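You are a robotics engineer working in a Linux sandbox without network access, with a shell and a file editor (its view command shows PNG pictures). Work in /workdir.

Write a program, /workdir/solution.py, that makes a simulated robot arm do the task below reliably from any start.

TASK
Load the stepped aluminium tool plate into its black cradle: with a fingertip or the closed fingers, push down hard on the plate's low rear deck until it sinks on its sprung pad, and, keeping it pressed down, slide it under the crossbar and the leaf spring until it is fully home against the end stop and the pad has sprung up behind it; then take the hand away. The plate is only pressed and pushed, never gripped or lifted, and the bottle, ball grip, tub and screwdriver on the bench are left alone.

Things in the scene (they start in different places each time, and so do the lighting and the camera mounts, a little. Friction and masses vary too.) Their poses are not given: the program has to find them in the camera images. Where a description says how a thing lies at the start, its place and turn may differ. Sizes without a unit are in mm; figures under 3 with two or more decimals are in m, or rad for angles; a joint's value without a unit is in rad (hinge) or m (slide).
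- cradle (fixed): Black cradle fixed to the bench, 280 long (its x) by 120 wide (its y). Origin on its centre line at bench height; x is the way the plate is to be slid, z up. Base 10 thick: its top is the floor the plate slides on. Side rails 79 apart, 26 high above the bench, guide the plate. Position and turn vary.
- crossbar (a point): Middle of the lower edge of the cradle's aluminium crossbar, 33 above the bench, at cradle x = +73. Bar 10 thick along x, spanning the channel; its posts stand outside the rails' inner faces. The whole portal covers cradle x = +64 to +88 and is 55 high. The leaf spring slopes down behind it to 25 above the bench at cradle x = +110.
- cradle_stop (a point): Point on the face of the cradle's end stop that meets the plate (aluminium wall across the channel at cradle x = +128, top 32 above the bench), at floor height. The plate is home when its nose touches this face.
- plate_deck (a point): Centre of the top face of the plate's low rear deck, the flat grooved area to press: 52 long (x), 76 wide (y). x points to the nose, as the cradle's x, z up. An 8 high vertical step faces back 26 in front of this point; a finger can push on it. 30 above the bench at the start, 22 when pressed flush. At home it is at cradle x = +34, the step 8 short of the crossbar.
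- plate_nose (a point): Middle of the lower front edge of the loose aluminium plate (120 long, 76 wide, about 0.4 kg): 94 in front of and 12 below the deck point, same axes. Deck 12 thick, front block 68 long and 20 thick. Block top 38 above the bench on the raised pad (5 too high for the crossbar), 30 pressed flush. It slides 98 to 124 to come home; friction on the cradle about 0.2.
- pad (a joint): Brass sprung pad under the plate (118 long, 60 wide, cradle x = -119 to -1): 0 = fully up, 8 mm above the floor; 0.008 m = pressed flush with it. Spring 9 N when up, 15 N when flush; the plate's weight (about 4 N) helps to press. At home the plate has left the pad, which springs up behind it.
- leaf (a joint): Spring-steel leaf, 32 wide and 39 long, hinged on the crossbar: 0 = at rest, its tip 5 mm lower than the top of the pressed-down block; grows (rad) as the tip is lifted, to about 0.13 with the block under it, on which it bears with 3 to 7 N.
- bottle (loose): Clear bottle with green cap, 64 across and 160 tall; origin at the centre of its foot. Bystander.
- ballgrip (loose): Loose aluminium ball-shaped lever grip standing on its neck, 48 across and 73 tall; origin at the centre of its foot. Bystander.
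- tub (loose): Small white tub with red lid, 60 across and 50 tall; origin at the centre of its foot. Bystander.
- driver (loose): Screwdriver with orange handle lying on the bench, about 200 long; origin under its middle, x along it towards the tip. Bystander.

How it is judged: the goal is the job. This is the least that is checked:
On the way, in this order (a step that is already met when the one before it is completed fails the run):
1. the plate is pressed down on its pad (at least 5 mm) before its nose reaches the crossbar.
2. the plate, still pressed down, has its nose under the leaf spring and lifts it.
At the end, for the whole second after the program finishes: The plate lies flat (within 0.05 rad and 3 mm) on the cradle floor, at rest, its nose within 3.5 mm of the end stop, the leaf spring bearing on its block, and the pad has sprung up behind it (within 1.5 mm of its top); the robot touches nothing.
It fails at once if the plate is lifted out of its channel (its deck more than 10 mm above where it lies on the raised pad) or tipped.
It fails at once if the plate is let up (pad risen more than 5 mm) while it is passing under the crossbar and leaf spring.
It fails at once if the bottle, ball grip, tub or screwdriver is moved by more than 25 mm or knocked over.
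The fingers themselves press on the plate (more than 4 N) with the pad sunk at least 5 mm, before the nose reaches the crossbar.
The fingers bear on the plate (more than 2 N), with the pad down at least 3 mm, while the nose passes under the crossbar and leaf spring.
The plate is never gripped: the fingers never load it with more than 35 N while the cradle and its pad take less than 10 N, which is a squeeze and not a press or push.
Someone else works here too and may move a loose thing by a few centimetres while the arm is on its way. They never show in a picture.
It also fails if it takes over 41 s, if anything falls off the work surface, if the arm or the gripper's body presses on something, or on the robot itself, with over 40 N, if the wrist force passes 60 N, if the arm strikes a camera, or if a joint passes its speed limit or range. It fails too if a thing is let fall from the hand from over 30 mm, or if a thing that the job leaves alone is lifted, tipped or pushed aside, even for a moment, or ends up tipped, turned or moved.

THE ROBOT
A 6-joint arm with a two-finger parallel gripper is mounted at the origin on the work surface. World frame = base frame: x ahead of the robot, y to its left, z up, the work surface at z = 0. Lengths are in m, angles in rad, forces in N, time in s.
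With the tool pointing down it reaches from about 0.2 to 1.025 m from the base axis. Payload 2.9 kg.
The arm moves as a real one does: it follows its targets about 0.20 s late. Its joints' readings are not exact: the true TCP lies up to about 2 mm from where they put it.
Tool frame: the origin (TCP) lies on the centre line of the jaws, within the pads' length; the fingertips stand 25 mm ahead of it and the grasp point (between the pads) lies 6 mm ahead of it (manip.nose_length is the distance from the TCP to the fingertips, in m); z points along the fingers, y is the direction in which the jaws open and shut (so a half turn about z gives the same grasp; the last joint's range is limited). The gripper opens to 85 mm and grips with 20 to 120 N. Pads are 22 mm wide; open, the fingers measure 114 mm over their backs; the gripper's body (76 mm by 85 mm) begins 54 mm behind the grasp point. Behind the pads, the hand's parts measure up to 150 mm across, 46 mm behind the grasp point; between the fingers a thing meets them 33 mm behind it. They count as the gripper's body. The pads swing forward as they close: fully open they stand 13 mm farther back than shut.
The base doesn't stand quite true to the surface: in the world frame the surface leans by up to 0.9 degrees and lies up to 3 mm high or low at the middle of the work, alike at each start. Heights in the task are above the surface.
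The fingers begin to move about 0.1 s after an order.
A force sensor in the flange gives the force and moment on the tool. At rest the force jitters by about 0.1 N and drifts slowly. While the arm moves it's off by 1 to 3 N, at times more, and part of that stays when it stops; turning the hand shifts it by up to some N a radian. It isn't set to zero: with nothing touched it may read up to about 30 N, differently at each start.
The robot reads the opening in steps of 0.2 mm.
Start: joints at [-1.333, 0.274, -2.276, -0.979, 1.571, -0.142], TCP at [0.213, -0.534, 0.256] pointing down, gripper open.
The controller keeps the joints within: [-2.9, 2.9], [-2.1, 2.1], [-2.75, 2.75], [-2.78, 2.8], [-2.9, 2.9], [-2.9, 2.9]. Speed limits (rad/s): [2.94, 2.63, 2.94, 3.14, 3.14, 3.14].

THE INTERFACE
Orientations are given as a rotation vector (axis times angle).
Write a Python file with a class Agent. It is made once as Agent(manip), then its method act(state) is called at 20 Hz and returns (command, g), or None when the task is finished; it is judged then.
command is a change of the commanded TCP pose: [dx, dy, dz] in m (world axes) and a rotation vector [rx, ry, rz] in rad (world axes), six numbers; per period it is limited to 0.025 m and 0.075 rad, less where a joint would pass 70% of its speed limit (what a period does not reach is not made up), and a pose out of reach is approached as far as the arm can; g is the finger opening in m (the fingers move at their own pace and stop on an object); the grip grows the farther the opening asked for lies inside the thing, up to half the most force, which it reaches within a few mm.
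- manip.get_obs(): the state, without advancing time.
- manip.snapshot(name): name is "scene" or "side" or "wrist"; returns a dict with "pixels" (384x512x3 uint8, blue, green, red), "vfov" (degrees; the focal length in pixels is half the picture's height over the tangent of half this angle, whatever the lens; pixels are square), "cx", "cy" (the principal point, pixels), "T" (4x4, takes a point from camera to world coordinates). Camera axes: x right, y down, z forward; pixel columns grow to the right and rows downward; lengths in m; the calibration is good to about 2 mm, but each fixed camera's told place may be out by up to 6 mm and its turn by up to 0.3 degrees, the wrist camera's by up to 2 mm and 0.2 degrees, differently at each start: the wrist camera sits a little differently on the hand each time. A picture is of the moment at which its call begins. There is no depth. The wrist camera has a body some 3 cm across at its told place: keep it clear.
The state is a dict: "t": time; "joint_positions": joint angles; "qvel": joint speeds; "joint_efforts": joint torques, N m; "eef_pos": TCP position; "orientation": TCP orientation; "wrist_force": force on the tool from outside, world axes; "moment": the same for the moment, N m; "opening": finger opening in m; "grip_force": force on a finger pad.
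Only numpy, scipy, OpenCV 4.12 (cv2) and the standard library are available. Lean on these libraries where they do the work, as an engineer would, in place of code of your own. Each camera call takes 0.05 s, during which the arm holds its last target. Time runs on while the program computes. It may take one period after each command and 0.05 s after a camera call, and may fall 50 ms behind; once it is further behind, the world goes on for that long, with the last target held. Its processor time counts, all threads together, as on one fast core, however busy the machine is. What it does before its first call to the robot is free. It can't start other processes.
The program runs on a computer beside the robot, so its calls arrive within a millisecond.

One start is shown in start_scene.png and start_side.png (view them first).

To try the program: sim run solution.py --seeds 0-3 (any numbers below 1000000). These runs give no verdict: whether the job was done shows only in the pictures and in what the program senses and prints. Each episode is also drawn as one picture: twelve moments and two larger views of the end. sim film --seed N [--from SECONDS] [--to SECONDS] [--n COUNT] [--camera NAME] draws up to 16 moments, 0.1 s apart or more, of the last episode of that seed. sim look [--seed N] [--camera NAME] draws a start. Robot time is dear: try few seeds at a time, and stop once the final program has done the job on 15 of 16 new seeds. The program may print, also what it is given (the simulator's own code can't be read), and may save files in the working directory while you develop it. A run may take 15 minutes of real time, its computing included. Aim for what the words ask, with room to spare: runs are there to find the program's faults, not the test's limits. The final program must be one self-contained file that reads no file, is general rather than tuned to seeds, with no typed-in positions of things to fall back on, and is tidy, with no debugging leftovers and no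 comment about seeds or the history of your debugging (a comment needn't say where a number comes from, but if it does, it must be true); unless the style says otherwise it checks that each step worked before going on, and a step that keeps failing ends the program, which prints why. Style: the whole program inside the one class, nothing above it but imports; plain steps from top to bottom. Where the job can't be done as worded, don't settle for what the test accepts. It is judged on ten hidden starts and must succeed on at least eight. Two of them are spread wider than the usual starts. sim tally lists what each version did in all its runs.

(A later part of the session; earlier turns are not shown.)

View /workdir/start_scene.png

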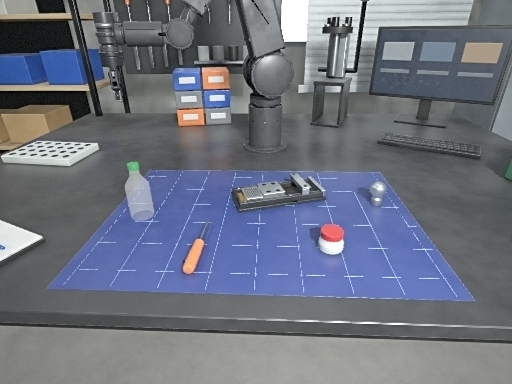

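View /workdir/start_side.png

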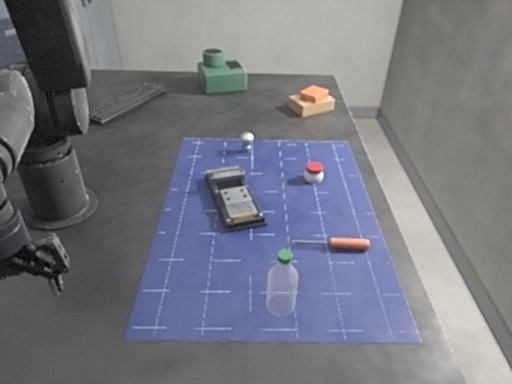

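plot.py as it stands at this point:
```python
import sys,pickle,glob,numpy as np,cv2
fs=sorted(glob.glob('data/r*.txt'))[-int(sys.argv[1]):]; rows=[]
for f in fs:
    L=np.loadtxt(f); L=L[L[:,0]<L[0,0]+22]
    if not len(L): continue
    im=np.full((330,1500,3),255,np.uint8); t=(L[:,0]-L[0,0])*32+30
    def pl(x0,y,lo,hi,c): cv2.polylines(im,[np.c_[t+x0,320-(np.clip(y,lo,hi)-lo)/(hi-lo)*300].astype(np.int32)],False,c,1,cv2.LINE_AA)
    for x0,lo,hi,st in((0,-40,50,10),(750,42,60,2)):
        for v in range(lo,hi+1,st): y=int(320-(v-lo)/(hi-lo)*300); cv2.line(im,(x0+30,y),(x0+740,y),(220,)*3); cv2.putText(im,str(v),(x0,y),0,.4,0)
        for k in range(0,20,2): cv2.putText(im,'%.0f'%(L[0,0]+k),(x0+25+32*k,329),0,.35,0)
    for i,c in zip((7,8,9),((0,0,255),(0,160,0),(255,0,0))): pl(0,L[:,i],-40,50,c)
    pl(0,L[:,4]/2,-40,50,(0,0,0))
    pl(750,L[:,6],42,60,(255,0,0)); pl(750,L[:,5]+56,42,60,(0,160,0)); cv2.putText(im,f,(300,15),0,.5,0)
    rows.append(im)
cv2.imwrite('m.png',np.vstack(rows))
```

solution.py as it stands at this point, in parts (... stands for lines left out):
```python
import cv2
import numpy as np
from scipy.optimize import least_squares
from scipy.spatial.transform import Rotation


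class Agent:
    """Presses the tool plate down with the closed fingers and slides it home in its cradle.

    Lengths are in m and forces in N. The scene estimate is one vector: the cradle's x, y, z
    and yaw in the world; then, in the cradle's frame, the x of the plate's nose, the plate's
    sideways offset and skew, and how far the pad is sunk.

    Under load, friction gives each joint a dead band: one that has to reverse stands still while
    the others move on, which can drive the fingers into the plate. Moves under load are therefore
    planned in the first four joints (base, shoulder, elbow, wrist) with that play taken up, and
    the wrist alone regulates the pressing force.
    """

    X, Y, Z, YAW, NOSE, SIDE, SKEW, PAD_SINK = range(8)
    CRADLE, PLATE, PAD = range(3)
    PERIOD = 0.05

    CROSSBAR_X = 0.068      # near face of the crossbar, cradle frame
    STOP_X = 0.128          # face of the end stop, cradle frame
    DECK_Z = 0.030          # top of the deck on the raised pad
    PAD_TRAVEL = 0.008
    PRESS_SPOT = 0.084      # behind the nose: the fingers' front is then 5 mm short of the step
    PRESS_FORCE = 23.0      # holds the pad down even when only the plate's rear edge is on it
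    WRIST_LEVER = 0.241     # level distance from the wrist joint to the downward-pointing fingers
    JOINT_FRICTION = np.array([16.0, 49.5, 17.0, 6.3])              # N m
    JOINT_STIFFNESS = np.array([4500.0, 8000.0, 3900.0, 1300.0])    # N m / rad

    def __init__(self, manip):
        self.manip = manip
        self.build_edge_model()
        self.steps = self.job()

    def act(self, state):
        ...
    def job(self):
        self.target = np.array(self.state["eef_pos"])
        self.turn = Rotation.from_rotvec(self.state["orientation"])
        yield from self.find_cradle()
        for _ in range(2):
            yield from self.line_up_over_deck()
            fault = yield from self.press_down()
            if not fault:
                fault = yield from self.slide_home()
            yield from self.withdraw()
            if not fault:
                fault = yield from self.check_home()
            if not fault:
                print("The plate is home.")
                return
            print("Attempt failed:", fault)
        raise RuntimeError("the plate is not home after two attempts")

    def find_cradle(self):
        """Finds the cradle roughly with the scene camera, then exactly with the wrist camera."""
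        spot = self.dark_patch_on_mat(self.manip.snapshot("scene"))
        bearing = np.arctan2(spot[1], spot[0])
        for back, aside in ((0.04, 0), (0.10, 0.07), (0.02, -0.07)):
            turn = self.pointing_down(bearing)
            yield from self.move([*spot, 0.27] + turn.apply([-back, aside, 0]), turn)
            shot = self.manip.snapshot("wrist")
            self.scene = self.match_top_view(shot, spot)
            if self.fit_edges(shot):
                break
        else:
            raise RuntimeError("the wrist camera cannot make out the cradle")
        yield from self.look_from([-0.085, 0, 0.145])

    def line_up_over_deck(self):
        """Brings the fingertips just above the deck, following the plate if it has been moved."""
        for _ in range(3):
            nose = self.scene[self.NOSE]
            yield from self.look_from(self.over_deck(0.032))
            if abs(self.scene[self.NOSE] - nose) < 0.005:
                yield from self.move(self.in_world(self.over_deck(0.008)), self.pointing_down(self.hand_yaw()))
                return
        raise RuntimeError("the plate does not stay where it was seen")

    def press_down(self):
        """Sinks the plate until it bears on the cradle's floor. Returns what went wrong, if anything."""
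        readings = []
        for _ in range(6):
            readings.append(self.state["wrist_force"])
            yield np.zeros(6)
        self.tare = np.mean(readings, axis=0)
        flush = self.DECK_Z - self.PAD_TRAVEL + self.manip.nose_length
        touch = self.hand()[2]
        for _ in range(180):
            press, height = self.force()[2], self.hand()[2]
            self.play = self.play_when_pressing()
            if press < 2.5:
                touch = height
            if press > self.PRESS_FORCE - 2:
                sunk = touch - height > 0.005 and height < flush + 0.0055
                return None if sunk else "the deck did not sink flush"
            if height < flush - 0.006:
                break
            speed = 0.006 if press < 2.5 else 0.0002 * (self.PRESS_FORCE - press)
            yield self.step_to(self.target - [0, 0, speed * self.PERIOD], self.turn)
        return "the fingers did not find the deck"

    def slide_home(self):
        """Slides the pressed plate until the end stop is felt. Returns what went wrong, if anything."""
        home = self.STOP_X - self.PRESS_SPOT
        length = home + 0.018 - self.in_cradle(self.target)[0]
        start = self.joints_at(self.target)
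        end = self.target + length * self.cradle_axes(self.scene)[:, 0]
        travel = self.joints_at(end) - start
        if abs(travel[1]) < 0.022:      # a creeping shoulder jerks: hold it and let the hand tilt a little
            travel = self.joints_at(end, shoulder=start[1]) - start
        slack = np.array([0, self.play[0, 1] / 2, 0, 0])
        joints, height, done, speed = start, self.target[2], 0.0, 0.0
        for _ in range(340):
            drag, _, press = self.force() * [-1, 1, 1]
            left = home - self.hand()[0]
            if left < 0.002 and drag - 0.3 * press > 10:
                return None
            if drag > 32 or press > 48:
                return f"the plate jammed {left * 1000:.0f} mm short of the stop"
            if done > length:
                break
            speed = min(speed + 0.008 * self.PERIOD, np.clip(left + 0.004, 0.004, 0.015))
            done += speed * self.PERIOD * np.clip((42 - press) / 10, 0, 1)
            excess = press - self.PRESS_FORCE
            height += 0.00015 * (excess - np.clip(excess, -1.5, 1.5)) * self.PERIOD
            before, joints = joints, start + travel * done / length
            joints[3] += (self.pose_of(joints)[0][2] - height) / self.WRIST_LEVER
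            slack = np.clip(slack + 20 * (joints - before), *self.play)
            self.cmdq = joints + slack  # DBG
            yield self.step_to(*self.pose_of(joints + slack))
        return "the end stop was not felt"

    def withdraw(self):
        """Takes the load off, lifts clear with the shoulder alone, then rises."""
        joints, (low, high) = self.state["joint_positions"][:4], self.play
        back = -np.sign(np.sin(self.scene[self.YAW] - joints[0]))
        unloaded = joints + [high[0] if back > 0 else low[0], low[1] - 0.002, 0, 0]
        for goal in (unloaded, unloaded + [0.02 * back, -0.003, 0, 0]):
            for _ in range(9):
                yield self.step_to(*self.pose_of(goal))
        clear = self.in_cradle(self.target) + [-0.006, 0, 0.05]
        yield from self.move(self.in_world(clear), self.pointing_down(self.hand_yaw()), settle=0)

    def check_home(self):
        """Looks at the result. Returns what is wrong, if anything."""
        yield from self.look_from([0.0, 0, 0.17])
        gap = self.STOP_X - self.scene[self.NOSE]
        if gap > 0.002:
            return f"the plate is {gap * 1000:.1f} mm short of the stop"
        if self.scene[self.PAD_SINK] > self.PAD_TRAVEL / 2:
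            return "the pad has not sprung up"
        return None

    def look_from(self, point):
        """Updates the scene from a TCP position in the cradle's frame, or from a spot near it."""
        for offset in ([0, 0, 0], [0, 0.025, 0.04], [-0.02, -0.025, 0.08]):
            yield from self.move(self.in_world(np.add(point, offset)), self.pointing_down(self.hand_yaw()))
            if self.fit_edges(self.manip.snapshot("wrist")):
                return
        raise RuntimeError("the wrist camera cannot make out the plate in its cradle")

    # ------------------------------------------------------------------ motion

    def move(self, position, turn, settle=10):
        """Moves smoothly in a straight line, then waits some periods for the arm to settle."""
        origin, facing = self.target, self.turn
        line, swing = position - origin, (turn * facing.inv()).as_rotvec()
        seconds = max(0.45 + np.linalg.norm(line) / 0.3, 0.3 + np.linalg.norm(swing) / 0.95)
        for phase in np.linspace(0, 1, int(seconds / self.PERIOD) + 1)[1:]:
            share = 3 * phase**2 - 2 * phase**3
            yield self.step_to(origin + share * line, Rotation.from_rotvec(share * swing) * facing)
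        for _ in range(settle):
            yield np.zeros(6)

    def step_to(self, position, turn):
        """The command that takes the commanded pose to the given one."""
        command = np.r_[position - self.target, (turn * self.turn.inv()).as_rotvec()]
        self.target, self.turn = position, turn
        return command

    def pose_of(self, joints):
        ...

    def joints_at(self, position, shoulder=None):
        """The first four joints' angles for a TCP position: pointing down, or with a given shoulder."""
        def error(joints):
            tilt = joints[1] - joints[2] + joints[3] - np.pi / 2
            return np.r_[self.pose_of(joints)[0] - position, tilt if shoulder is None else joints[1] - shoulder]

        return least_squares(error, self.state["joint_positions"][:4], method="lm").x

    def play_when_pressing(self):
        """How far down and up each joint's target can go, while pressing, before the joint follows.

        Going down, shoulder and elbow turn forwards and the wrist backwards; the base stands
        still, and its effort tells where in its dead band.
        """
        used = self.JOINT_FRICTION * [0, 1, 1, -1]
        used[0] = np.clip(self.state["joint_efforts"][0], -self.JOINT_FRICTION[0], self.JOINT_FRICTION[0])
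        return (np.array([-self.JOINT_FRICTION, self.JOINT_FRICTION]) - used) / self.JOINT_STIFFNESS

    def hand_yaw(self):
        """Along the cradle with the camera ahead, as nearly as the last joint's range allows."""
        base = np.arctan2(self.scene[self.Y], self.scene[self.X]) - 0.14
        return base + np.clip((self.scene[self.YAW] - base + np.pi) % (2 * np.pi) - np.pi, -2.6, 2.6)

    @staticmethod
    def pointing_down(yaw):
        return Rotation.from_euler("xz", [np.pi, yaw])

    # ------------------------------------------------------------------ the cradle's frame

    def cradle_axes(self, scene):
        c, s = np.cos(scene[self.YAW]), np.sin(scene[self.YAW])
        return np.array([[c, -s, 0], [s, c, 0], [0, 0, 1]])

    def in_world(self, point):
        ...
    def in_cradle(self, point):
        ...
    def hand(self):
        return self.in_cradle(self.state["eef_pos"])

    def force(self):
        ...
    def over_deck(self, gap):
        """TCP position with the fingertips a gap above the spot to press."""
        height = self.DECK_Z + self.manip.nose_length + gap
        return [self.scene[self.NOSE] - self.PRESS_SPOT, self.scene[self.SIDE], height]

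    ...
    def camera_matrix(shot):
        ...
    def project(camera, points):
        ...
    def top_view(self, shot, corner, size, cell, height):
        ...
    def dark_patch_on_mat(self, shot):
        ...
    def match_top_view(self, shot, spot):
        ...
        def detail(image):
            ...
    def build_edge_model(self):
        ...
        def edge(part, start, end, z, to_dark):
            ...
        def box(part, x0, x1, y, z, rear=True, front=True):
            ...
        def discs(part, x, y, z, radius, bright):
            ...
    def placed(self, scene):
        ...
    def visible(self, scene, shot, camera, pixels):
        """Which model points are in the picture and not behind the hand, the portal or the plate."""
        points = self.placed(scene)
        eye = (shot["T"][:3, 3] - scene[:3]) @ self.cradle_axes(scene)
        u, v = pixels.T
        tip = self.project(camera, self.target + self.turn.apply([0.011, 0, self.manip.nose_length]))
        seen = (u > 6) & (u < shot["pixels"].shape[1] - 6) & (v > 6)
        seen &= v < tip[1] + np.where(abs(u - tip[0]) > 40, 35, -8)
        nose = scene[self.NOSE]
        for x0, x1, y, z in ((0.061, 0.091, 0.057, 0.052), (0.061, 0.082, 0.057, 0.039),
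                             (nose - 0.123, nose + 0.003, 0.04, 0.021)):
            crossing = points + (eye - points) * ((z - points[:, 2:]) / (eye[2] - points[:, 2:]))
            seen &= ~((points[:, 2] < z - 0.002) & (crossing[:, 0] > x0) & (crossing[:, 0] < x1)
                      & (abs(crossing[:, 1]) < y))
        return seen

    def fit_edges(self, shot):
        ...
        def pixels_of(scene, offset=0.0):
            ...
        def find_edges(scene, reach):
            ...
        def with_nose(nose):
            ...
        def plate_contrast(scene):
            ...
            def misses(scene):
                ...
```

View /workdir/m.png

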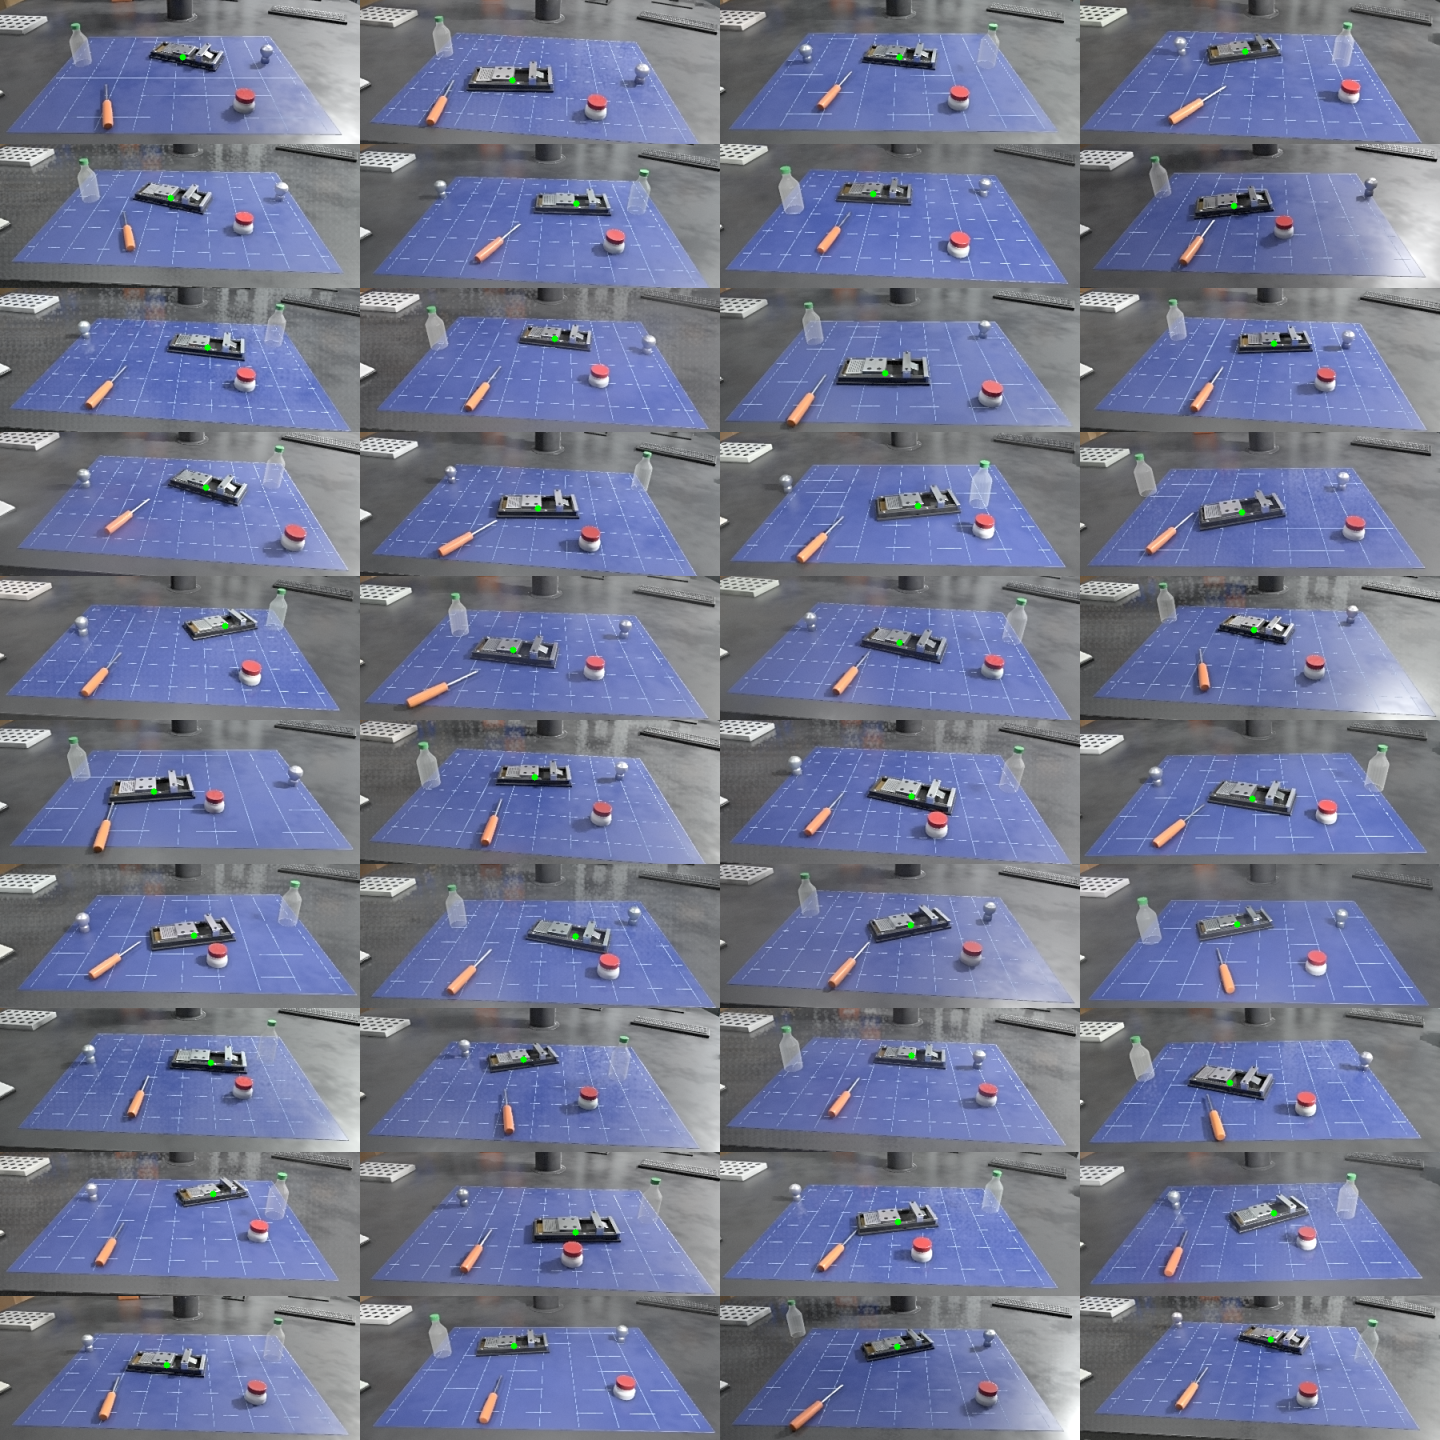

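```bash
cd /workdir; python3 - <<'E'
s=open('solution.py').read()
def rep(a,b,n=1):
    global s
    assert s.count(a)==n,(a,s.count(a))
    s=s.replace(a,b)
rep('''    Lengths are in m and forces in N. The scene estimate is one vector: the cradle's x, y, z
    and yaw in the world; then, in the cradle's frame, the x of the plate's nose, the plate's
    sideways offset and skew, and how far the pad is sunk.
''','''    Lengths are in m and forces in N; the hand's position is that of its fingertips. The scene
    estimate is one vector: the cradle's x, y, z and yaw in the world; then, in the cradle's frame,
    the x of the plate's nose, the plate's sideways offset and skew, and how far the pad is sunk.
''')
rep('''    WRIST_LEVER = 0.241     # level distance from the wrist joint to the downward-pointing fingers
''','''
    SHOULDER_Z, UPPER_ARM, FOREARM = 0.3216, 0.458, 0.367
    HAND_OUT, HAND_ASIDE, HAND_DOWN = 0.241, 0.0815, 0.227          # wrist joint to fingertips
    WRIST_ROOM = 0.205      # least reach of the wrist joint that keeps the elbow within its range
''')
rep('''        self.target = np.array(self.state["eef_pos"])
        self.turn = Rotation.from_rotvec(self.state["orientation"])
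''','''        self.target, self.turn = self.fingertips(), Rotation.from_rotvec(self.state["orientation"])
''')
rep('''        for back, aside in ((0.04, 0), (0.10, 0.07), (0.02, -0.07)):
            turn = self.pointing_down(bearing)
            yield from self.move([*spot, 0.27] + turn.apply([-back, aside, 0]), turn)
''','''        for offset in ([-0.04, 0, 0], [-0.07, 0.07, 0], [-0.02, -0.07, 0]):
            yield from self.move([*spot, 0.245] + Rotation.from_euler("z", bearing).apply(offset), bearing)
''')
rep("[-0.085, 0, 0.145]","[-0.085, 0, 0.12]")
rep("[0.0, 0, 0.17]","[0, 0, 0.145]")
rep("self.pointing_down(self.hand_yaw())","self.hand_yaw()",3)
rep("flush = self.DECK_Z - self.PAD_TRAVEL + self.manip.nose_length","flush = self.over_deck(-self.PAD_TRAVEL)[2]")
rep("/ self.WRIST_LEVER","/ self.HAND_OUT")
rep("from a TCP position in","from a point in")
rep('''    def move(self, position, turn, settle=10):
        """Moves smoothly in a straight line, then waits some periods for the arm to settle."""
        origin, facing = self.target, self.turn
''','''    def move(self, position, yaw, settle=10):
        """Moves smoothly in a straight line, then waits some periods for the arm to settle."""
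        origin, facing, turn = self.target, self.turn, self.hand_turn(*self.stance_at(position), yaw)
''')
a=s.index("        command = np.r_[position - self.target"); b=s.index("        return least_squares(error")
s=s[:a]+'''        nose = [0, 0, self.manip.nose_length]
        shift = position - turn.apply(nose) - (self.target - self.turn.apply(nose))
        swing = (turn * self.turn.inv()).as_rotvec()
        self.target, self.turn = position, turn
        return np.r_[shift, swing]

    def stance_at(self, position):
        """The base's angle and the hand's tilt for a position: upright unless too near the base."""
        reach = np.sqrt(position[0]**2 + position[1]**2 - self.HAND_ASIDE**2)
        base = np.arctan2(position[1], position[0]) - np.arctan2(self.HAND_ASIDE, reach)
        room = min(reach - self.WRIST_ROOM, self.HAND_OUT)
        hand = np.hypot(self.HAND_OUT, self.HAND_DOWN)
        return base, np.arccos(room / hand) - np.arccos(self.HAND_OUT / hand)

    @staticmethod
    def hand_turn(base, tilt, yaw):
        """Pointing down at a yaw, then tilted towards the base."""
        return Rotation.from_euler("yz", [tilt, base]) * Rotation.from_euler("xz", [np.pi, yaw - base])

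    def hand_yaw(self):
        """Along the cradle with the camera ahead, as nearly as the last joint's range allows."""
        base, _ = self.stance_at(self.scene[:3])
        return base + np.clip((self.scene[self.YAW] - base + np.pi) % (2 * np.pi) - np.pi, -2.65, 2.65)

    def pose_of(self, joints):
        """The hand's position and turn for the first four joints, with the fifth at a right angle."""
        base, shoulder, elbow, wrist = joints
        tilt = shoulder - elbow + wrist - np.pi / 2
        reach = self.UPPER_ARM * np.sin(shoulder) + self.FOREARM * np.sin(shoulder - elbow)
        height = self.SHOULDER_Z + self.UPPER_ARM * np.cos(shoulder) + self.FOREARM * np.cos(shoulder - elbow)
        hand = Rotation.from_euler("yz", [tilt, base]).apply([self.HAND_OUT, self.HAND_ASIDE, -self.HAND_DOWN])
        position = hand + [reach * np.cos(base), reach * np.sin(base), height]
        return position, self.hand_turn(base, tilt, self.hand_yaw())

    def joints_at(self, position, shoulder=None):
        """The first four joints for a position: with the hand's usual tilt, or with a given shoulder."""
        def error(joints):
            off_tilt = joints[1] - joints[2] + joints[3] - np.pi / 2 - self.stance_at(position)[1]
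            return np.r_[self.pose_of(joints)[0] - position, off_tilt if shoulder is None else joints[1] - shoulder]

'''+s[b:]
a=s.rindex("    def hand_yaw(self):"); b=s.index("    # ------------------------------------------------------------------ the cradle's frame")
s=s[:a]+'''    def fingertips(self):
        turn = Rotation.from_rotvec(self.state["orientation"])
        return self.state["eef_pos"] + turn.apply([0, 0, self.manip.nose_length])

'''+s[b:]
rep('''return self.in_cradle(self.state["eef_pos"])''','''return self.in_cradle(self.fingertips())''')
rep('''        """TCP position with the fingertips a gap above the spot to press."""
        height = self.DECK_Z + self.manip.nose_length + gap
        return [self.scene[self.NOSE] - self.PRESS_SPOT, self.scene[self.SIDE], height]
''','''        """The position at which the fingers' lowest edge is a gap above the spot to press."""
        spot = np.array([self.scene[self.NOSE] - self.PRESS_SPOT, self.scene[self.SIDE], self.DECK_Z])
        _, tilt = self.stance_at(self.in_world(spot))
        return spot + [0, 0, gap + 0.01 * np.sin(tilt)]
''')
rep("self.turn.apply([0.011, 0, self.manip.nose_length])","self.turn.apply([0.011, 0, 0])")
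open('solution.py','w').write(s)
s=open('wrap.txt').read()
s=s.replace("s.in_cradle(st['eef_pos']) * 1e3","s.hand() * 1e3 + [0, 0, 25]").replace("            n = s.n","            print('min q3 %.3f' % (np.array(s.log)[:, 12].min() / 1e3)); n = s.n")
open('wrap.txt','w').write(s)
E
cat solution.py wrap.txt > dev.py; for s in 139 116 132 107; do sim run dev.py --seeds $s; done; python3 plot.py 4
```

View /workdir/m.png

```text
seed 139: ran (25.63 s, 0.33 s of it while the program computed)
  peaks (forces smoothed over 0.04 s; joint_speed as a share of its limit): {'wrist_N': 32.42, 'joint_speed': 0.4}
  printed:
    /workdir/data/r007
    fit t=3.0 454.7 49.6 2.0 67.8 29.3 -0.1 0.1 0.3 [0.99 1.   1.  ]
    fit t=5.3 454.5 48.7 2.6 67.9 29.0 -0.2 0.0 1.1 [1.   0.99 1.  ]
    fit t=6.5 454.0 48.2 2.8 67.9 28.9 -0.2 0.1 0.0 [1.   0.92 0.  ]
    fit t=24.3 454.0 48.8 2.4 67.9 127.8 0.9 0.1 0.7 [1.   0.77 1.  ]
    The plate is home.
    min q3 -2.682
    end t=24.3
seed 139 drawn, picture: /workdir/pics/film_16_139.png
1 run
seed 116: ran (26.97 s, 0.32 s of it while the program computed)
  peaks (forces smoothed over 0.04 s; joint_speed as a share of its limit): {'wrist_N': 33.33, 'joint_speed': 0.43}
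  printed:
    /workdir/data/r008
    fit t=3.5 491.7 167.9 -0.4 113.0 17.7 -0.0 0.2 0.8 [0.99 1.   1.  ]
    fit t=6.3 487.9 167.0 0.1 113.1 17.3 -0.0 0.0 0.4 [1.   0.99 1.  ]
    fit t=7.5 488.0 166.0 0.8 113.1 17.3 0.1 -0.1 0.0 [1.   0.91 0.  ]
    fit t=25.6 487.5 166.6 1.7 113.0 128.6 -0.8 0.1 0.6 [0.96 0.8  1.  ]
    The plate is home.
    min q3 -2.502
    end t=25.6
seed 116 drawn, picture: /workdir/pics/film_17_116.png
1 run
seed 132: ran (26.4 s, 0.35 s of it while the program computed)
  peaks (forces smoothed over 0.04 s; joint_speed as a share of its limit): {'wrist_N': 41.95, 'joint_speed': 0.43}
  printed:
    /workdir/data/r009
    fit t=3.3 452.1 139.1 0.9 109.5 25.9 -0.1 0.1 1.1 [0.99 1.   1.  ]
    fit t=6.2 451.9 139.0 1.4 109.6 25.7 -0.1 -0.0 1.8 [1.   0.96 1.  ]
    fit t=7.3 452.0 138.3 1.4 109.6 25.6 -0.2 -0.2 0.0 [1.   0.75 0.  ]
    fit t=25.1 451.5 138.8 2.3 109.6 128.2 -0.1 0.1 2.6 [0.85 0.79 1.  ]
    The plate is home.
    min q3 -2.618
    end t=25.1
seed 132 drawn, picture: /workdir/pics/film_18_132.png
1 run
seed 107: ran (26.81 s, 0.31 s of it while the program computed)
  peaks (forces smoothed over 0.04 s; joint_speed as a share of its limit): {'wrist_N': 31.13, 'joint_speed': 0.42}
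  printed:
    /workdir/data/r010
    fit t=2.9 591.9 -98.4 -1.5 102.2 16.9 -0.1 0.0 0.5 [0.95 1.   1.  ]
    fit t=6.1 590.4 -98.8 -1.4 102.2 16.8 -0.2 -0.1 0.7 [1.   0.93 0.5 ]
    fit t=7.3 590.2 -99.4 -1.3 102.1 16.7 -0.4 -0.1 0.0 [1.   0.77 0.  ]
    fit t=25.5 590.2 -98.5 0.0 102.0 128.2 0.3 0.3 2.7 [0.96 0.85 1.  ]
    The plate is home.
    min q3 -2.305
    end t=25.5
seed 107 drawn, picture: /workdir/pics/film_19_107.png
1 run
```

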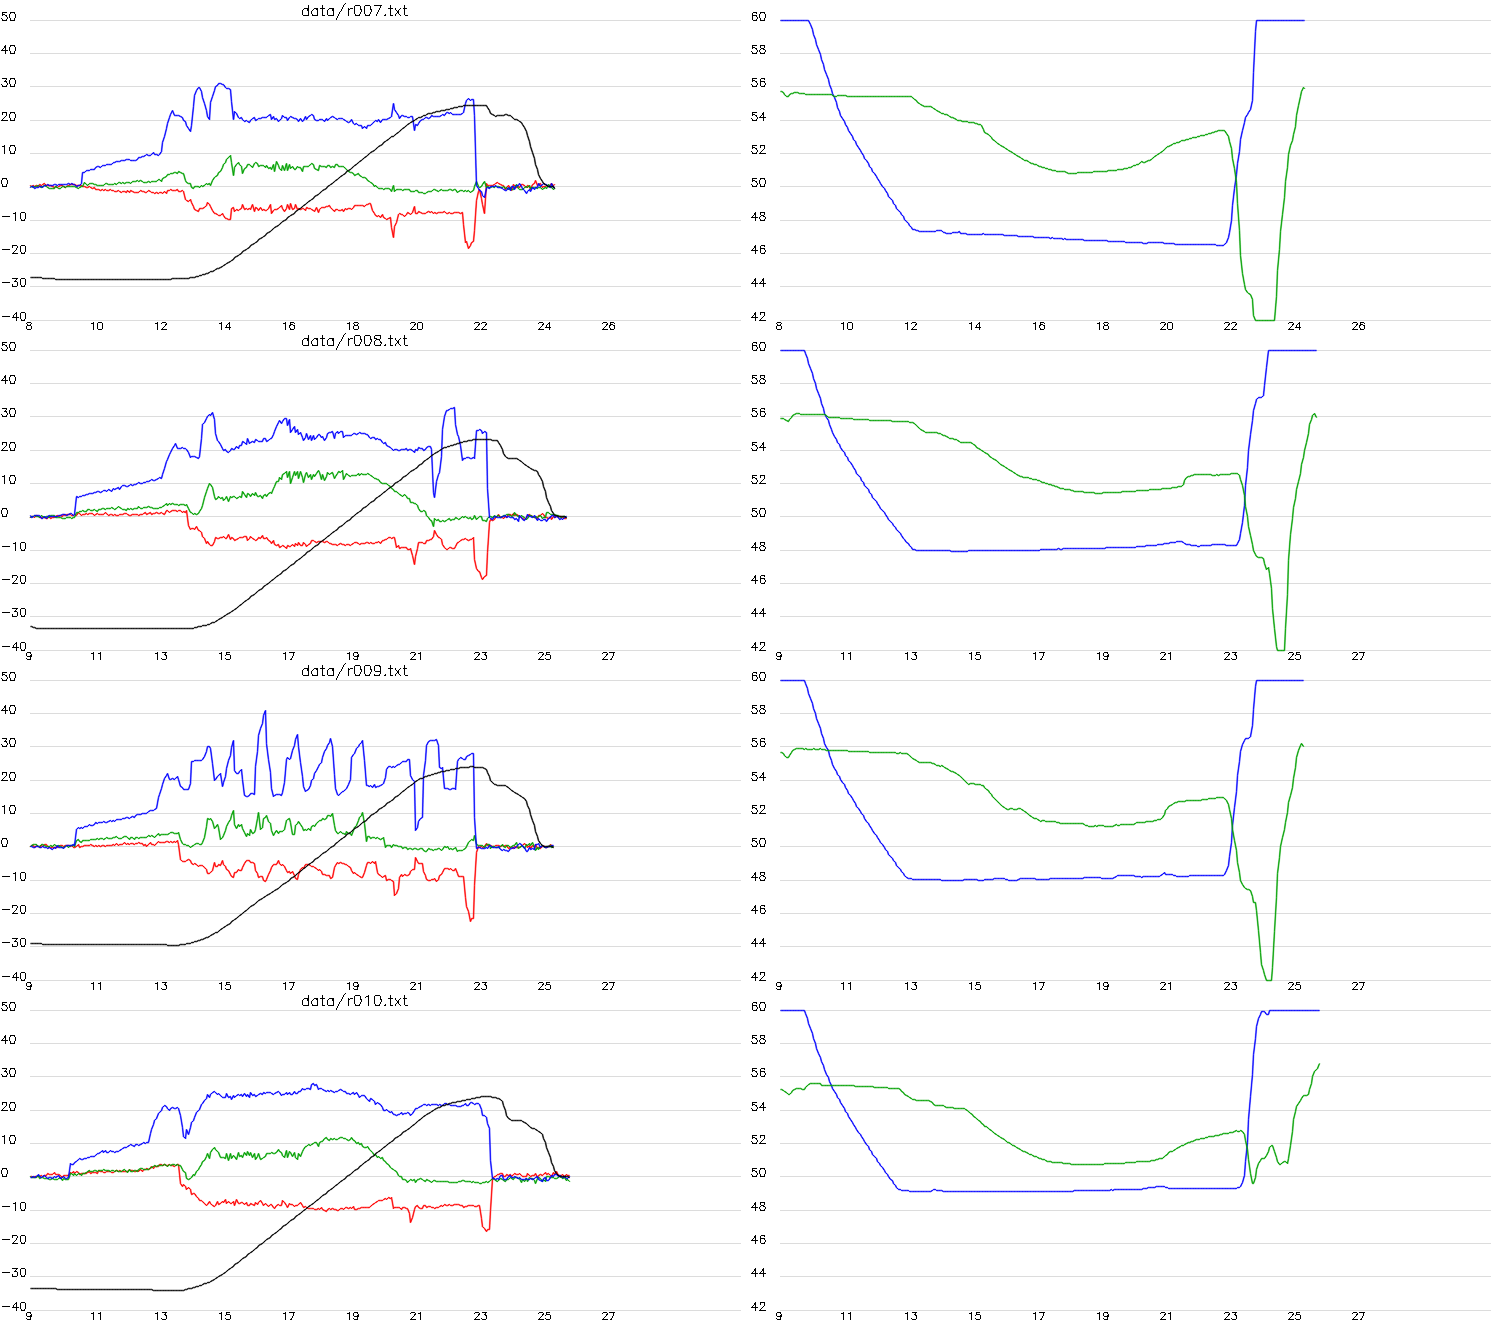

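```bash
cd /workdir; python3 - <<'E'
import numpy as np
L=np.loadtxt('data/r009.txt')
for r in L[(L[:,0]>15.4)&(L[:,0]<17.9)|(L[:,0]>20.6)&(L[:,0]<22)]:
    print('%.2f x%6.1f z%5.2f F %5.1f %5.1f %5.1f | '%(r[0],r[4],r[6],*r[7:10])+' | '.join('%7.1f %7.1f %6.1f'%(r[20+j],r[10+j],r[15+j]) for j in range(1,4)))
E
```

```text
15.45 x -38.3 z48.08 F  -4.3   3.2  15.1 |   942.0   946.0  -46.0 | -2598.6 -2589.1  -20.8 | -1958.8 -1966.7   -8.9
15.50 x -37.5 z48.07 F  -4.0   4.0  15.0 |   942.0   946.0  -46.0 | -2598.7 -2589.1  -21.1 | -1955.9 -1966.7   -7.5
15.55 x -36.8 z48.07 F  -4.1   3.4  15.4 |   942.0   946.0  -45.9 | -2598.7 -2589.1  -21.4 | -1955.7 -1966.7   -4.7
15.60 x -36.0 z48.07 F  -4.8   5.1  15.8 |   942.0   946.0  -45.9 | -2598.8 -2589.1  -21.6 | -1955.6 -1966.7   -1.2
15.65 x -35.3 z48.08 F  -4.8   4.1  15.9 |   942.0   946.0  -45.8 | -2598.9 -2589.1  -21.9 | -1955.4 -1966.7    1.7
15.70 x -34.5 z48.07 F  -5.1   4.3  15.7 |   942.0   946.0  -45.8 | -2598.9 -2589.1  -22.2 | -1955.3 -1966.7    3.9
15.75 x -33.8 z48.02 F  -7.1   5.0  24.1 |   942.0   946.0  -45.7 | -2599.0 -2589.1  -22.4 | -1955.9 -1966.4    4.4
15.80 x -33.1 z48.01 F  -8.1   8.5  28.6 |   942.0   945.9  -45.7 | -2599.1 -2589.1  -22.7 | -1959.1 -1966.3    5.6
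15.85 x -32.5 z47.98 F  -9.3  10.2  33.2 |   942.0   945.9  -45.7 | -2599.1 -2589.2  -21.6 | -1965.3 -1966.2    5.9
15.90 x -31.7 z47.97 F  -9.0   5.2  35.3 |   942.0   945.9  -45.7 | -2599.2 -2589.5  -20.3 | -1965.8 -1966.3    4.7
15.95 x -31.0 z47.97 F  -9.1   5.7  36.9 |   942.0   945.9  -45.7 | -2599.2 -2589.6  -21.2 | -1966.2 -1966.3    1.3
16.00 x -30.3 z47.96 F -10.2   8.4  39.3 |   942.0   945.9  -45.7 | -2599.2 -2589.7  -21.0 | -1966.7 -1966.3   -2.1
16.05 x -29.7 z47.96 F -10.6   8.8  40.9 |   942.0   945.9  -45.7 | -2599.2 -2589.8  -20.4 | -1967.2 -1966.3   -4.9
16.10 x -29.1 z48.00 F  -9.7   9.4  30.9 |   942.0   945.9  -45.7 | -2599.3 -2590.1  -19.6 | -1967.4 -1966.7   -6.0
16.15 x -28.6 z48.03 F  -8.3   7.5  26.1 |   942.0   945.9  -45.7 | -2599.4 -2590.3  -18.7 | -1967.5 -1966.9   -7.3
16.20 x -28.1 z48.06 F  -7.2   7.1  22.2 |   942.0   946.0  -45.6 | -2599.4 -2590.5  -18.6 | -1967.5 -1967.1   -8.3
16.25 x -27.7 z48.08 F  -6.1   4.9  17.3 |   942.0   946.0  -45.6 | -2599.5 -2590.5  -18.9 | -1965.4 -1967.3   -9.0
16.30 x -27.1 z48.09 F  -5.3   3.4  14.9 |   942.0   946.0  -45.6 | -2599.6 -2590.5  -19.3 | -1961.7 -1967.3   -9.5
16.35 x -26.4 z48.09 F  -5.3   4.0  15.3 |   942.0   946.0  -45.6 | -2599.6 -2590.5  -19.5 | -1958.2 -1967.3   -9.0
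16.40 x -25.8 z48.10 F  -5.4   5.0  15.6 |   942.0   946.0  -45.5 | -2599.7 -2590.5  -19.8 | -1957.2 -1967.3   -6.9
16.45 x -25.1 z48.10 F  -4.3   4.0  15.7 |   942.0   946.0  -45.5 | -2599.8 -2590.5  -20.0 | -1957.1 -1967.3   -3.8
16.50 x -24.3 z48.10 F  -5.0   4.6  15.7 |   942.0   946.0  -45.4 | -2599.8 -2590.5  -20.3 | -1956.9 -1967.3   -0.7
16.55 x -23.6 z48.10 F  -5.7   4.6  15.4 |   942.0   946.0  -45.4 | -2599.9 -2590.6  -20.6 | -1956.8 -1967.3    1.7
16.60 x -22.9 z48.10 F  -5.4   4.7  16.2 |   942.0   946.0  -45.3 | -2600.0 -2590.5  -20.8 | -1956.6 -1967.3    3.5
16.65 x -22.1 z48.08 F  -5.9   5.0  19.3 |   942.0   946.0  -45.3 | -2600.0 -2590.5  -21.1 | -1956.6 -1967.2    4.0
16.70 x -21.4 z48.04 F  -7.2   8.0  26.3 |   942.0   946.0  -45.3 | -2600.1 -2590.5  -21.4 | -1958.3 -1967.1    5.0
16.75 x -20.7 z48.04 F  -7.6   8.1  26.7 |   942.0   946.0  -45.2 | -2600.2 -2590.6  -21.6 | -1960.3 -1967.0    5.6
16.80 x -20.0 z48.05 F  -7.3   8.3  26.3 |   942.0   945.9  -45.2 | -2600.2 -2590.5  -21.9 | -1962.1 -1967.0    5.3
16.85 x -19.3 z48.04 F  -7.9   7.4  26.6 |   942.0   946.0  -45.2 | -2600.3 -2590.6  -21.3 | -1964.0 -1967.1    4.0
16.90 x -18.5 z48.03 F  -7.4   3.8  28.8 |   942.0   945.9  -45.2 | -2600.4 -2590.8  -20.2 | -1966.8 -1967.1    2.2
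16.95 x -17.8 z48.03 F  -8.6   3.8  30.2 |   942.0   945.9  -45.2 | -2600.4 -2590.9  -20.8 | -1967.0 -1967.1   -0.1
17.00 x -17.0 z48.03 F  -9.5   6.4  32.1 |   942.0   945.9  -45.2 | -2600.5 -2591.0  -20.8 | -1967.2 -1967.1   -3.0
17.05 x -16.3 z48.02 F  -9.7   6.8  33.6 |   942.0   945.9  -45.2 | -2600.6 -2591.1  -20.4 | -1967.6 -1967.2   -5.5
17.10 x -15.5 z48.04 F  -8.4   7.7  30.1 |   942.0   945.9  -45.2 | -2600.6 -2591.2  -20.2 | -1967.8 -1967.3   -6.4
17.15 x -14.8 z48.07 F  -6.8   6.8  25.1 |   942.0   946.0  -45.1 | -2600.7 -2591.5  -19.1 | -1967.8 -1967.6   -7.8
17.20 x -14.0 z48.09 F  -6.2   5.8  21.0 |   942.0   946.0  -45.1 | -2600.8 -2591.7  -18.9 | -1967.8 -1967.8   -8.5
17.25 x -13.2 z48.11 F  -6.6   4.9  18.1 |   942.0   946.0  -45.1 | -2600.8 -2591.8  -18.8 | -1966.1 -1967.9   -9.0
17.30 x -12.4 z48.12 F  -5.3   5.3  16.5 |   942.0   946.0  -45.1 | -2600.9 -2591.9  -19.1 | -1963.4 -1968.0   -9.4
17.35 x -11.7 z48.12 F  -5.4   4.7  16.8 |   942.0   946.0  -45.0 | -2601.0 -2591.9  -19.3 | -1960.9 -1968.0   -9.0
17.40 x -10.9 z48.12 F  -5.4   5.4  17.3 |   942.0   946.0  -45.0 | -2601.0 -2592.0  -19.3 | -1958.7 -1968.0   -7.5
17.45 x -10.2 z48.11 F  -5.8   4.8  18.3 |   942.0   946.0  -44.9 | -2601.1 -2592.0  -19.3 | -1957.6 -1968.0   -5.1
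17.50 x  -9.4 z48.11 F  -6.0   5.9  19.9 |   942.0   946.0  -44.9 | -2601.2 -2592.1  -19.1 | -1957.6 -1968.0   -2.2
17.55 x  -8.7 z48.11 F  -5.9   6.3  20.5 |   942.0   946.0  -44.8 | -2601.2 -2592.2  -19.0 | -1957.6 -1968.1    0.5
17.60 x  -7.9 z48.11 F  -6.3   6.2  21.8 |   942.0   946.0  -44.8 | -2601.3 -2592.3  -19.0 | -1958.2 -1968.1    2.5
17.65 x  -7.2 z48.10 F  -6.7   6.9  22.8 |   942.0   946.0  -44.8 | -2601.4 -2592.4  -19.0 | -1958.7 -1968.1    4.0
17.70 x  -6.5 z48.10 F  -7.1   7.5  24.0 |   942.0   946.0  -44.7 | -2601.4 -2592.5  -18.9 | -1959.3 -1968.1    4.7
17.75 x  -5.7 z48.10 F  -6.7   7.8  24.5 |   942.0   946.0  -44.7 | -2601.5 -2592.6  -18.9 | -1959.9 -1968.1    4.9
17.80 x  -5.0 z48.09 F  -7.5   7.8  25.3 |   942.0   946.0  -44.7 | -2601.6 -2592.6  -18.9 | -1961.0 -1968.1    4.6
17.85 x  -4.2 z48.08 F  -8.3   8.5  26.8 |   942.0   946.0  -44.6 | -2601.6 -2592.7  -18.8 | -1963.1 -1968.1    4.1
20.65 x  37.5 z48.35 F  -6.7  -0.8  20.0 |   942.0   946.0  -43.2 | -2605.3 -2595.0  -23.0 | -1968.4 -1970.2   -7.2
20.70 x  38.2 z48.42 F  -6.9  -0.6  19.4 |   942.0   946.0  -43.2 | -2605.3 -2595.4  -21.9 | -1967.4 -1970.7   -7.2
20.75 x  38.9 z48.35 F  -3.2  -0.5   4.7 |   942.0   946.0  -43.1 | -2605.4 -2595.8  -21.8 | -1958.7 -1970.7   -7.4
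20.80 x  39.6 z48.36 F  -4.5  -0.9   5.8 |   942.0   946.0  -43.1 | -2605.4 -2596.0  -20.6 | -1958.3 -1970.7   -6.7
20.85 x  40.2 z48.34 F  -5.1  -0.8   7.6 |   942.0   946.0  -43.0 | -2605.5 -2596.2  -20.6 | -1957.8 -1970.7   -3.2
20.90 x  40.7 z48.34 F  -4.9  -0.7   8.6 |   942.0   946.0  -43.0 | -2605.5 -2596.3  -20.9 | -1957.5 -1970.7    0.6
20.95 x  41.2 z48.34 F  -4.9  -0.4   8.8 |   942.0   946.0  -43.0 | -2605.5 -2596.3  -21.1 | -1957.1 -1970.7    3.7
21.00 x  41.6 z48.26 F  -7.4  -1.2  21.3 |   942.0   946.0  -42.9 | -2605.6 -2596.3  -21.3 | -1957.2 -1970.3    4.8
21.05 x  42.0 z48.24 F  -8.7  -1.4  25.9 |   942.0   945.9  -42.9 | -2605.6 -2596.2  -21.4 | -1958.3 -1970.2    6.3
21.10 x  42.3 z48.22 F -10.0  -1.4  30.3 |   942.0   945.9  -42.9 | -2605.6 -2596.2  -21.5 | -1962.3 -1970.1    7.4
21.15 x  42.6 z48.21 F -10.2  -0.6  31.4 |   942.0   945.9  -42.9 | -2605.6 -2596.2  -21.7 | -1967.0 -1970.0    7.6
21.20 x  42.9 z48.21 F -10.2  -0.8  31.7 |   942.0   945.9  -42.9 | -2605.7 -2596.2  -21.8 | -1967.5 -1970.0    6.0
21.25 x  43.2 z48.21 F  -9.8  -0.7  31.8 |   942.0   945.9  -42.9 | -2605.7 -2596.2  -21.9 | -1967.7 -1970.0    2.7
21.30 x  43.5 z48.21 F -10.0  -1.2  31.8 |   942.0   945.9  -42.9 | -2605.7 -2596.2  -22.0 | -1967.9 -1970.0   -0.5
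21.35 x  43.8 z48.22 F  -9.4  -0.9  31.8 |   942.0   945.9  -42.9 | -2605.7 -2596.2  -22.1 | -1968.2 -1970.0   -3.0
21.40 x  44.0 z48.22 F -10.3  -0.9  32.2 |   942.0   945.9  -42.9 | -2605.7 -2596.2  -22.2 | -1968.4 -1970.0   -4.8
21.45 x  44.3 z48.22 F  -9.7  -0.4  30.4 |   942.0   945.9  -42.9 | -2605.8 -2596.3  -22.3 | -1968.6 -1970.1   -5.6
21.50 x  44.6 z48.25 F  -8.5  -0.5  23.8 |   942.0   946.0  -42.9 | -2605.8 -2596.3  -22.3 | -1968.6 -1970.3   -6.7
21.55 x  44.8 z48.26 F  -8.3  -1.1  23.3 |   942.0   946.0  -42.9 | -2605.8 -2596.3  -22.4 | -1968.6 -1970.3   -7.5
21.60 x  45.0 z48.25 F  -7.7  -1.0  23.7 |   942.0   946.0  -42.9 | -2605.8 -2596.3  -22.5 | -1968.6 -1970.3   -8.1
21.65 x  45.3 z48.29 F  -6.4   0.0  17.4 |   942.0   946.0  -42.9 | -2605.8 -2596.3  -22.6 | -1966.1 -1970.5   -8.0
21.70 x  45.5 z48.29 F  -6.4  -0.1  17.3 |   942.0   946.0  -42.9 | -2605.8 -2596.3  -22.6 | -1963.6 -1970.5   -8.1
21.75 x  45.7 z48.28 F  -6.4  -0.1  17.4 |   942.0   946.0  -42.9 | -2605.9 -2596.3  -22.7 | -1961.0 -1970.5   -7.2
21.80 x  46.0 z48.28 F  -6.8  -0.8  17.2 |   942.0   946.0  -42.9 | -2605.9 -2596.3  -22.8 | -1958.5 -1970.5   -5.3
21.85 x  46.1 z48.29 F  -6.6  -0.6  17.0 |   942.0   946.0  -42.8 | -2605.9 -2596.3  -22.9 | -1958.3 -1970.5   -2.6
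21.90 x  46.4 z48.28 F  -7.2  -0.8  17.5 |   942.0   946.0  -42.8 | -2605.9 -2596.3  -22.9 | -1958.2 -1970.5    0.5
21.95 x  46.5 z48.28 F  -7.1  -0.5  17.4 |   942.0   946.0  -42.8 | -2605.9 -2596.3  -23.0 | -1958.1 -1970.5    3.1
```

```bash
cd /workdir; python3 - <<'E'
s=open('solution.py').read()
def rep(a,b,n=1):
    global s
    assert s.count(a)==n,(a,s.count(a))
    s=s.replace(a,b)
rep("3900.0, 1300.0","3900.0, 1400.0")
rep("PRESS_FORCE = 23.0","PRESS_FORCE = 25.0")
rep("        slack = np.array([0, self.play[0, 1] / 2, 0, 0])\n","        low, high = self.play * [1, 1, 1, 0.85]     # taking up all the wrist's play makes the force hunt\n        slack = np.array([0, low[1] / 2, 0, 0])\n")
rep("*self.play)","low, high)")
rep("0.00015 * (excess - np.clip(excess, -1.5, 1.5))","0.0001 * (excess - np.clip(excess, -2, 2))")
rep("(42 - press) / 10","(45 - press) / 10")
rep("press > 48","press > 50")
open('solution.py','w').write(s)
E
cat solution.py wrap.txt > dev.py; for s in 132 116 0 135; do sim run dev.py --seeds $s; done; python3 plot.py 4
```

View /workdir/m.png

```text
seed 132: ran (26.1 s, 0.35 s of it while the program computed)
  peaks (forces smoothed over 0.04 s; joint_speed as a share of its limit): {'wrist_N': 44.51, 'joint_speed': 0.43}
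  printed:
    /workdir/data/r011
    fit t=3.3 452.1 139.1 0.9 109.5 25.9 -0.1 0.1 1.1 [0.99 1.   1.  ]
    fit t=6.2 451.9 139.0 1.4 109.6 25.7 -0.1 -0.0 1.8 [1.   0.96 1.  ]
    fit t=7.3 452.0 138.3 1.4 109.6 25.6 -0.2 -0.2 0.0 [1.   0.75 0.  ]
    fit t=24.8 451.5 138.7 2.6 109.6 128.3 0.2 0.0 2.2 [0.89 0.77 1.  ]
    The plate is home.
    min q3 -2.618
    end t=24.8
seed 132 drawn, picture: /workdir/pics/film_20_132.png
1 run
seed 116: ran (26.67 s, 0.32 s of it while the program computed)
  peaks (forces smoothed over 0.04 s; joint_speed as a share of its limit): {'wrist_N': 37.6, 'joint_speed': 0.43}
  printed:
    /workdir/data/r012
    fit t=3.5 491.7 167.9 -0.4 113.0 17.7 -0.0 0.2 0.8 [0.99 1.   1.  ]
    fit t=6.3 487.9 167.0 0.1 113.1 17.3 -0.0 0.0 0.4 [1.   0.99 1.  ]
    fit t=7.5 488.0 166.0 0.8 113.1 17.3 0.1 -0.1 0.0 [1.   0.91 0.  ]
    fit t=25.3 487.5 166.6 1.7 113.0 128.6 -0.8 0.1 0.7 [0.95 0.79 1.  ]
    The plate is home.
    min q3 -2.502
    end t=25.3
seed 116 drawn, picture: /workdir/pics/film_21_116.png
1 run
seed 0: ran (26.09 s, 0.29 s of it while the program computed)
  peaks (forces smoothed over 0.04 s; joint_speed as a share of its limit): {'wrist_N': 43.43, 'joint_speed': 0.4}
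  printed:
    /workdir/data/r013
    fit t=3.1 606.7 7.0 -0.1 65.0 25.6 -0.2 0.0 0.6 [0.99 1.   1.  ]
    fit t=5.4 607.0 5.4 0.4 65.1 25.3 -0.3 -0.1 0.9 [1.   0.99 1.  ]
    fit t=6.6 606.9 4.7 0.4 65.0 25.3 -0.3 0.1 0.0 [1.  0.9 0. ]
    fit t=24.7 606.8 5.6 -0.0 64.9 127.5 0.5 0.2 0.4 [0.99 0.86 1.  ]
    The plate is home.
    min q3 -2.312
    end t=24.7
seed 0 drawn, picture: /workdir/pics/film_22_0.png
1 run
seed 135: ran (27.55 s, 0.35 s of it while the program computed)
  peaks (forces smoothed over 0.04 s; joint_speed as a share of its limit): {'wrist_N': 38.37, 'joint_speed': 0.43}
  printed:
    /workdir/data/r014
    fit t=3.2 587.7 44.9 -2.9 115.1 10.2 0.1 0.0 0.6 [1. 1. 1.]
    fit t=6.4 587.0 42.4 -2.4 115.1 9.9 0.1 0.0 0.0 [1. 1. 0.]
    fit t=7.5 587.0 41.8 -1.8 115.1 10.2 -0.0 0.1 0.0 [1.   0.84 0.  ]
    fit t=26.2 586.9 42.2 -1.1 115.0 128.4 -0.0 0.2 0.8 [1.   0.78 1.  ]
    The plate is home.
    min q3 -2.330
    end t=26.2
seed 135 drawn, picture: /workdir/pics/film_23_135.png
1 run
```

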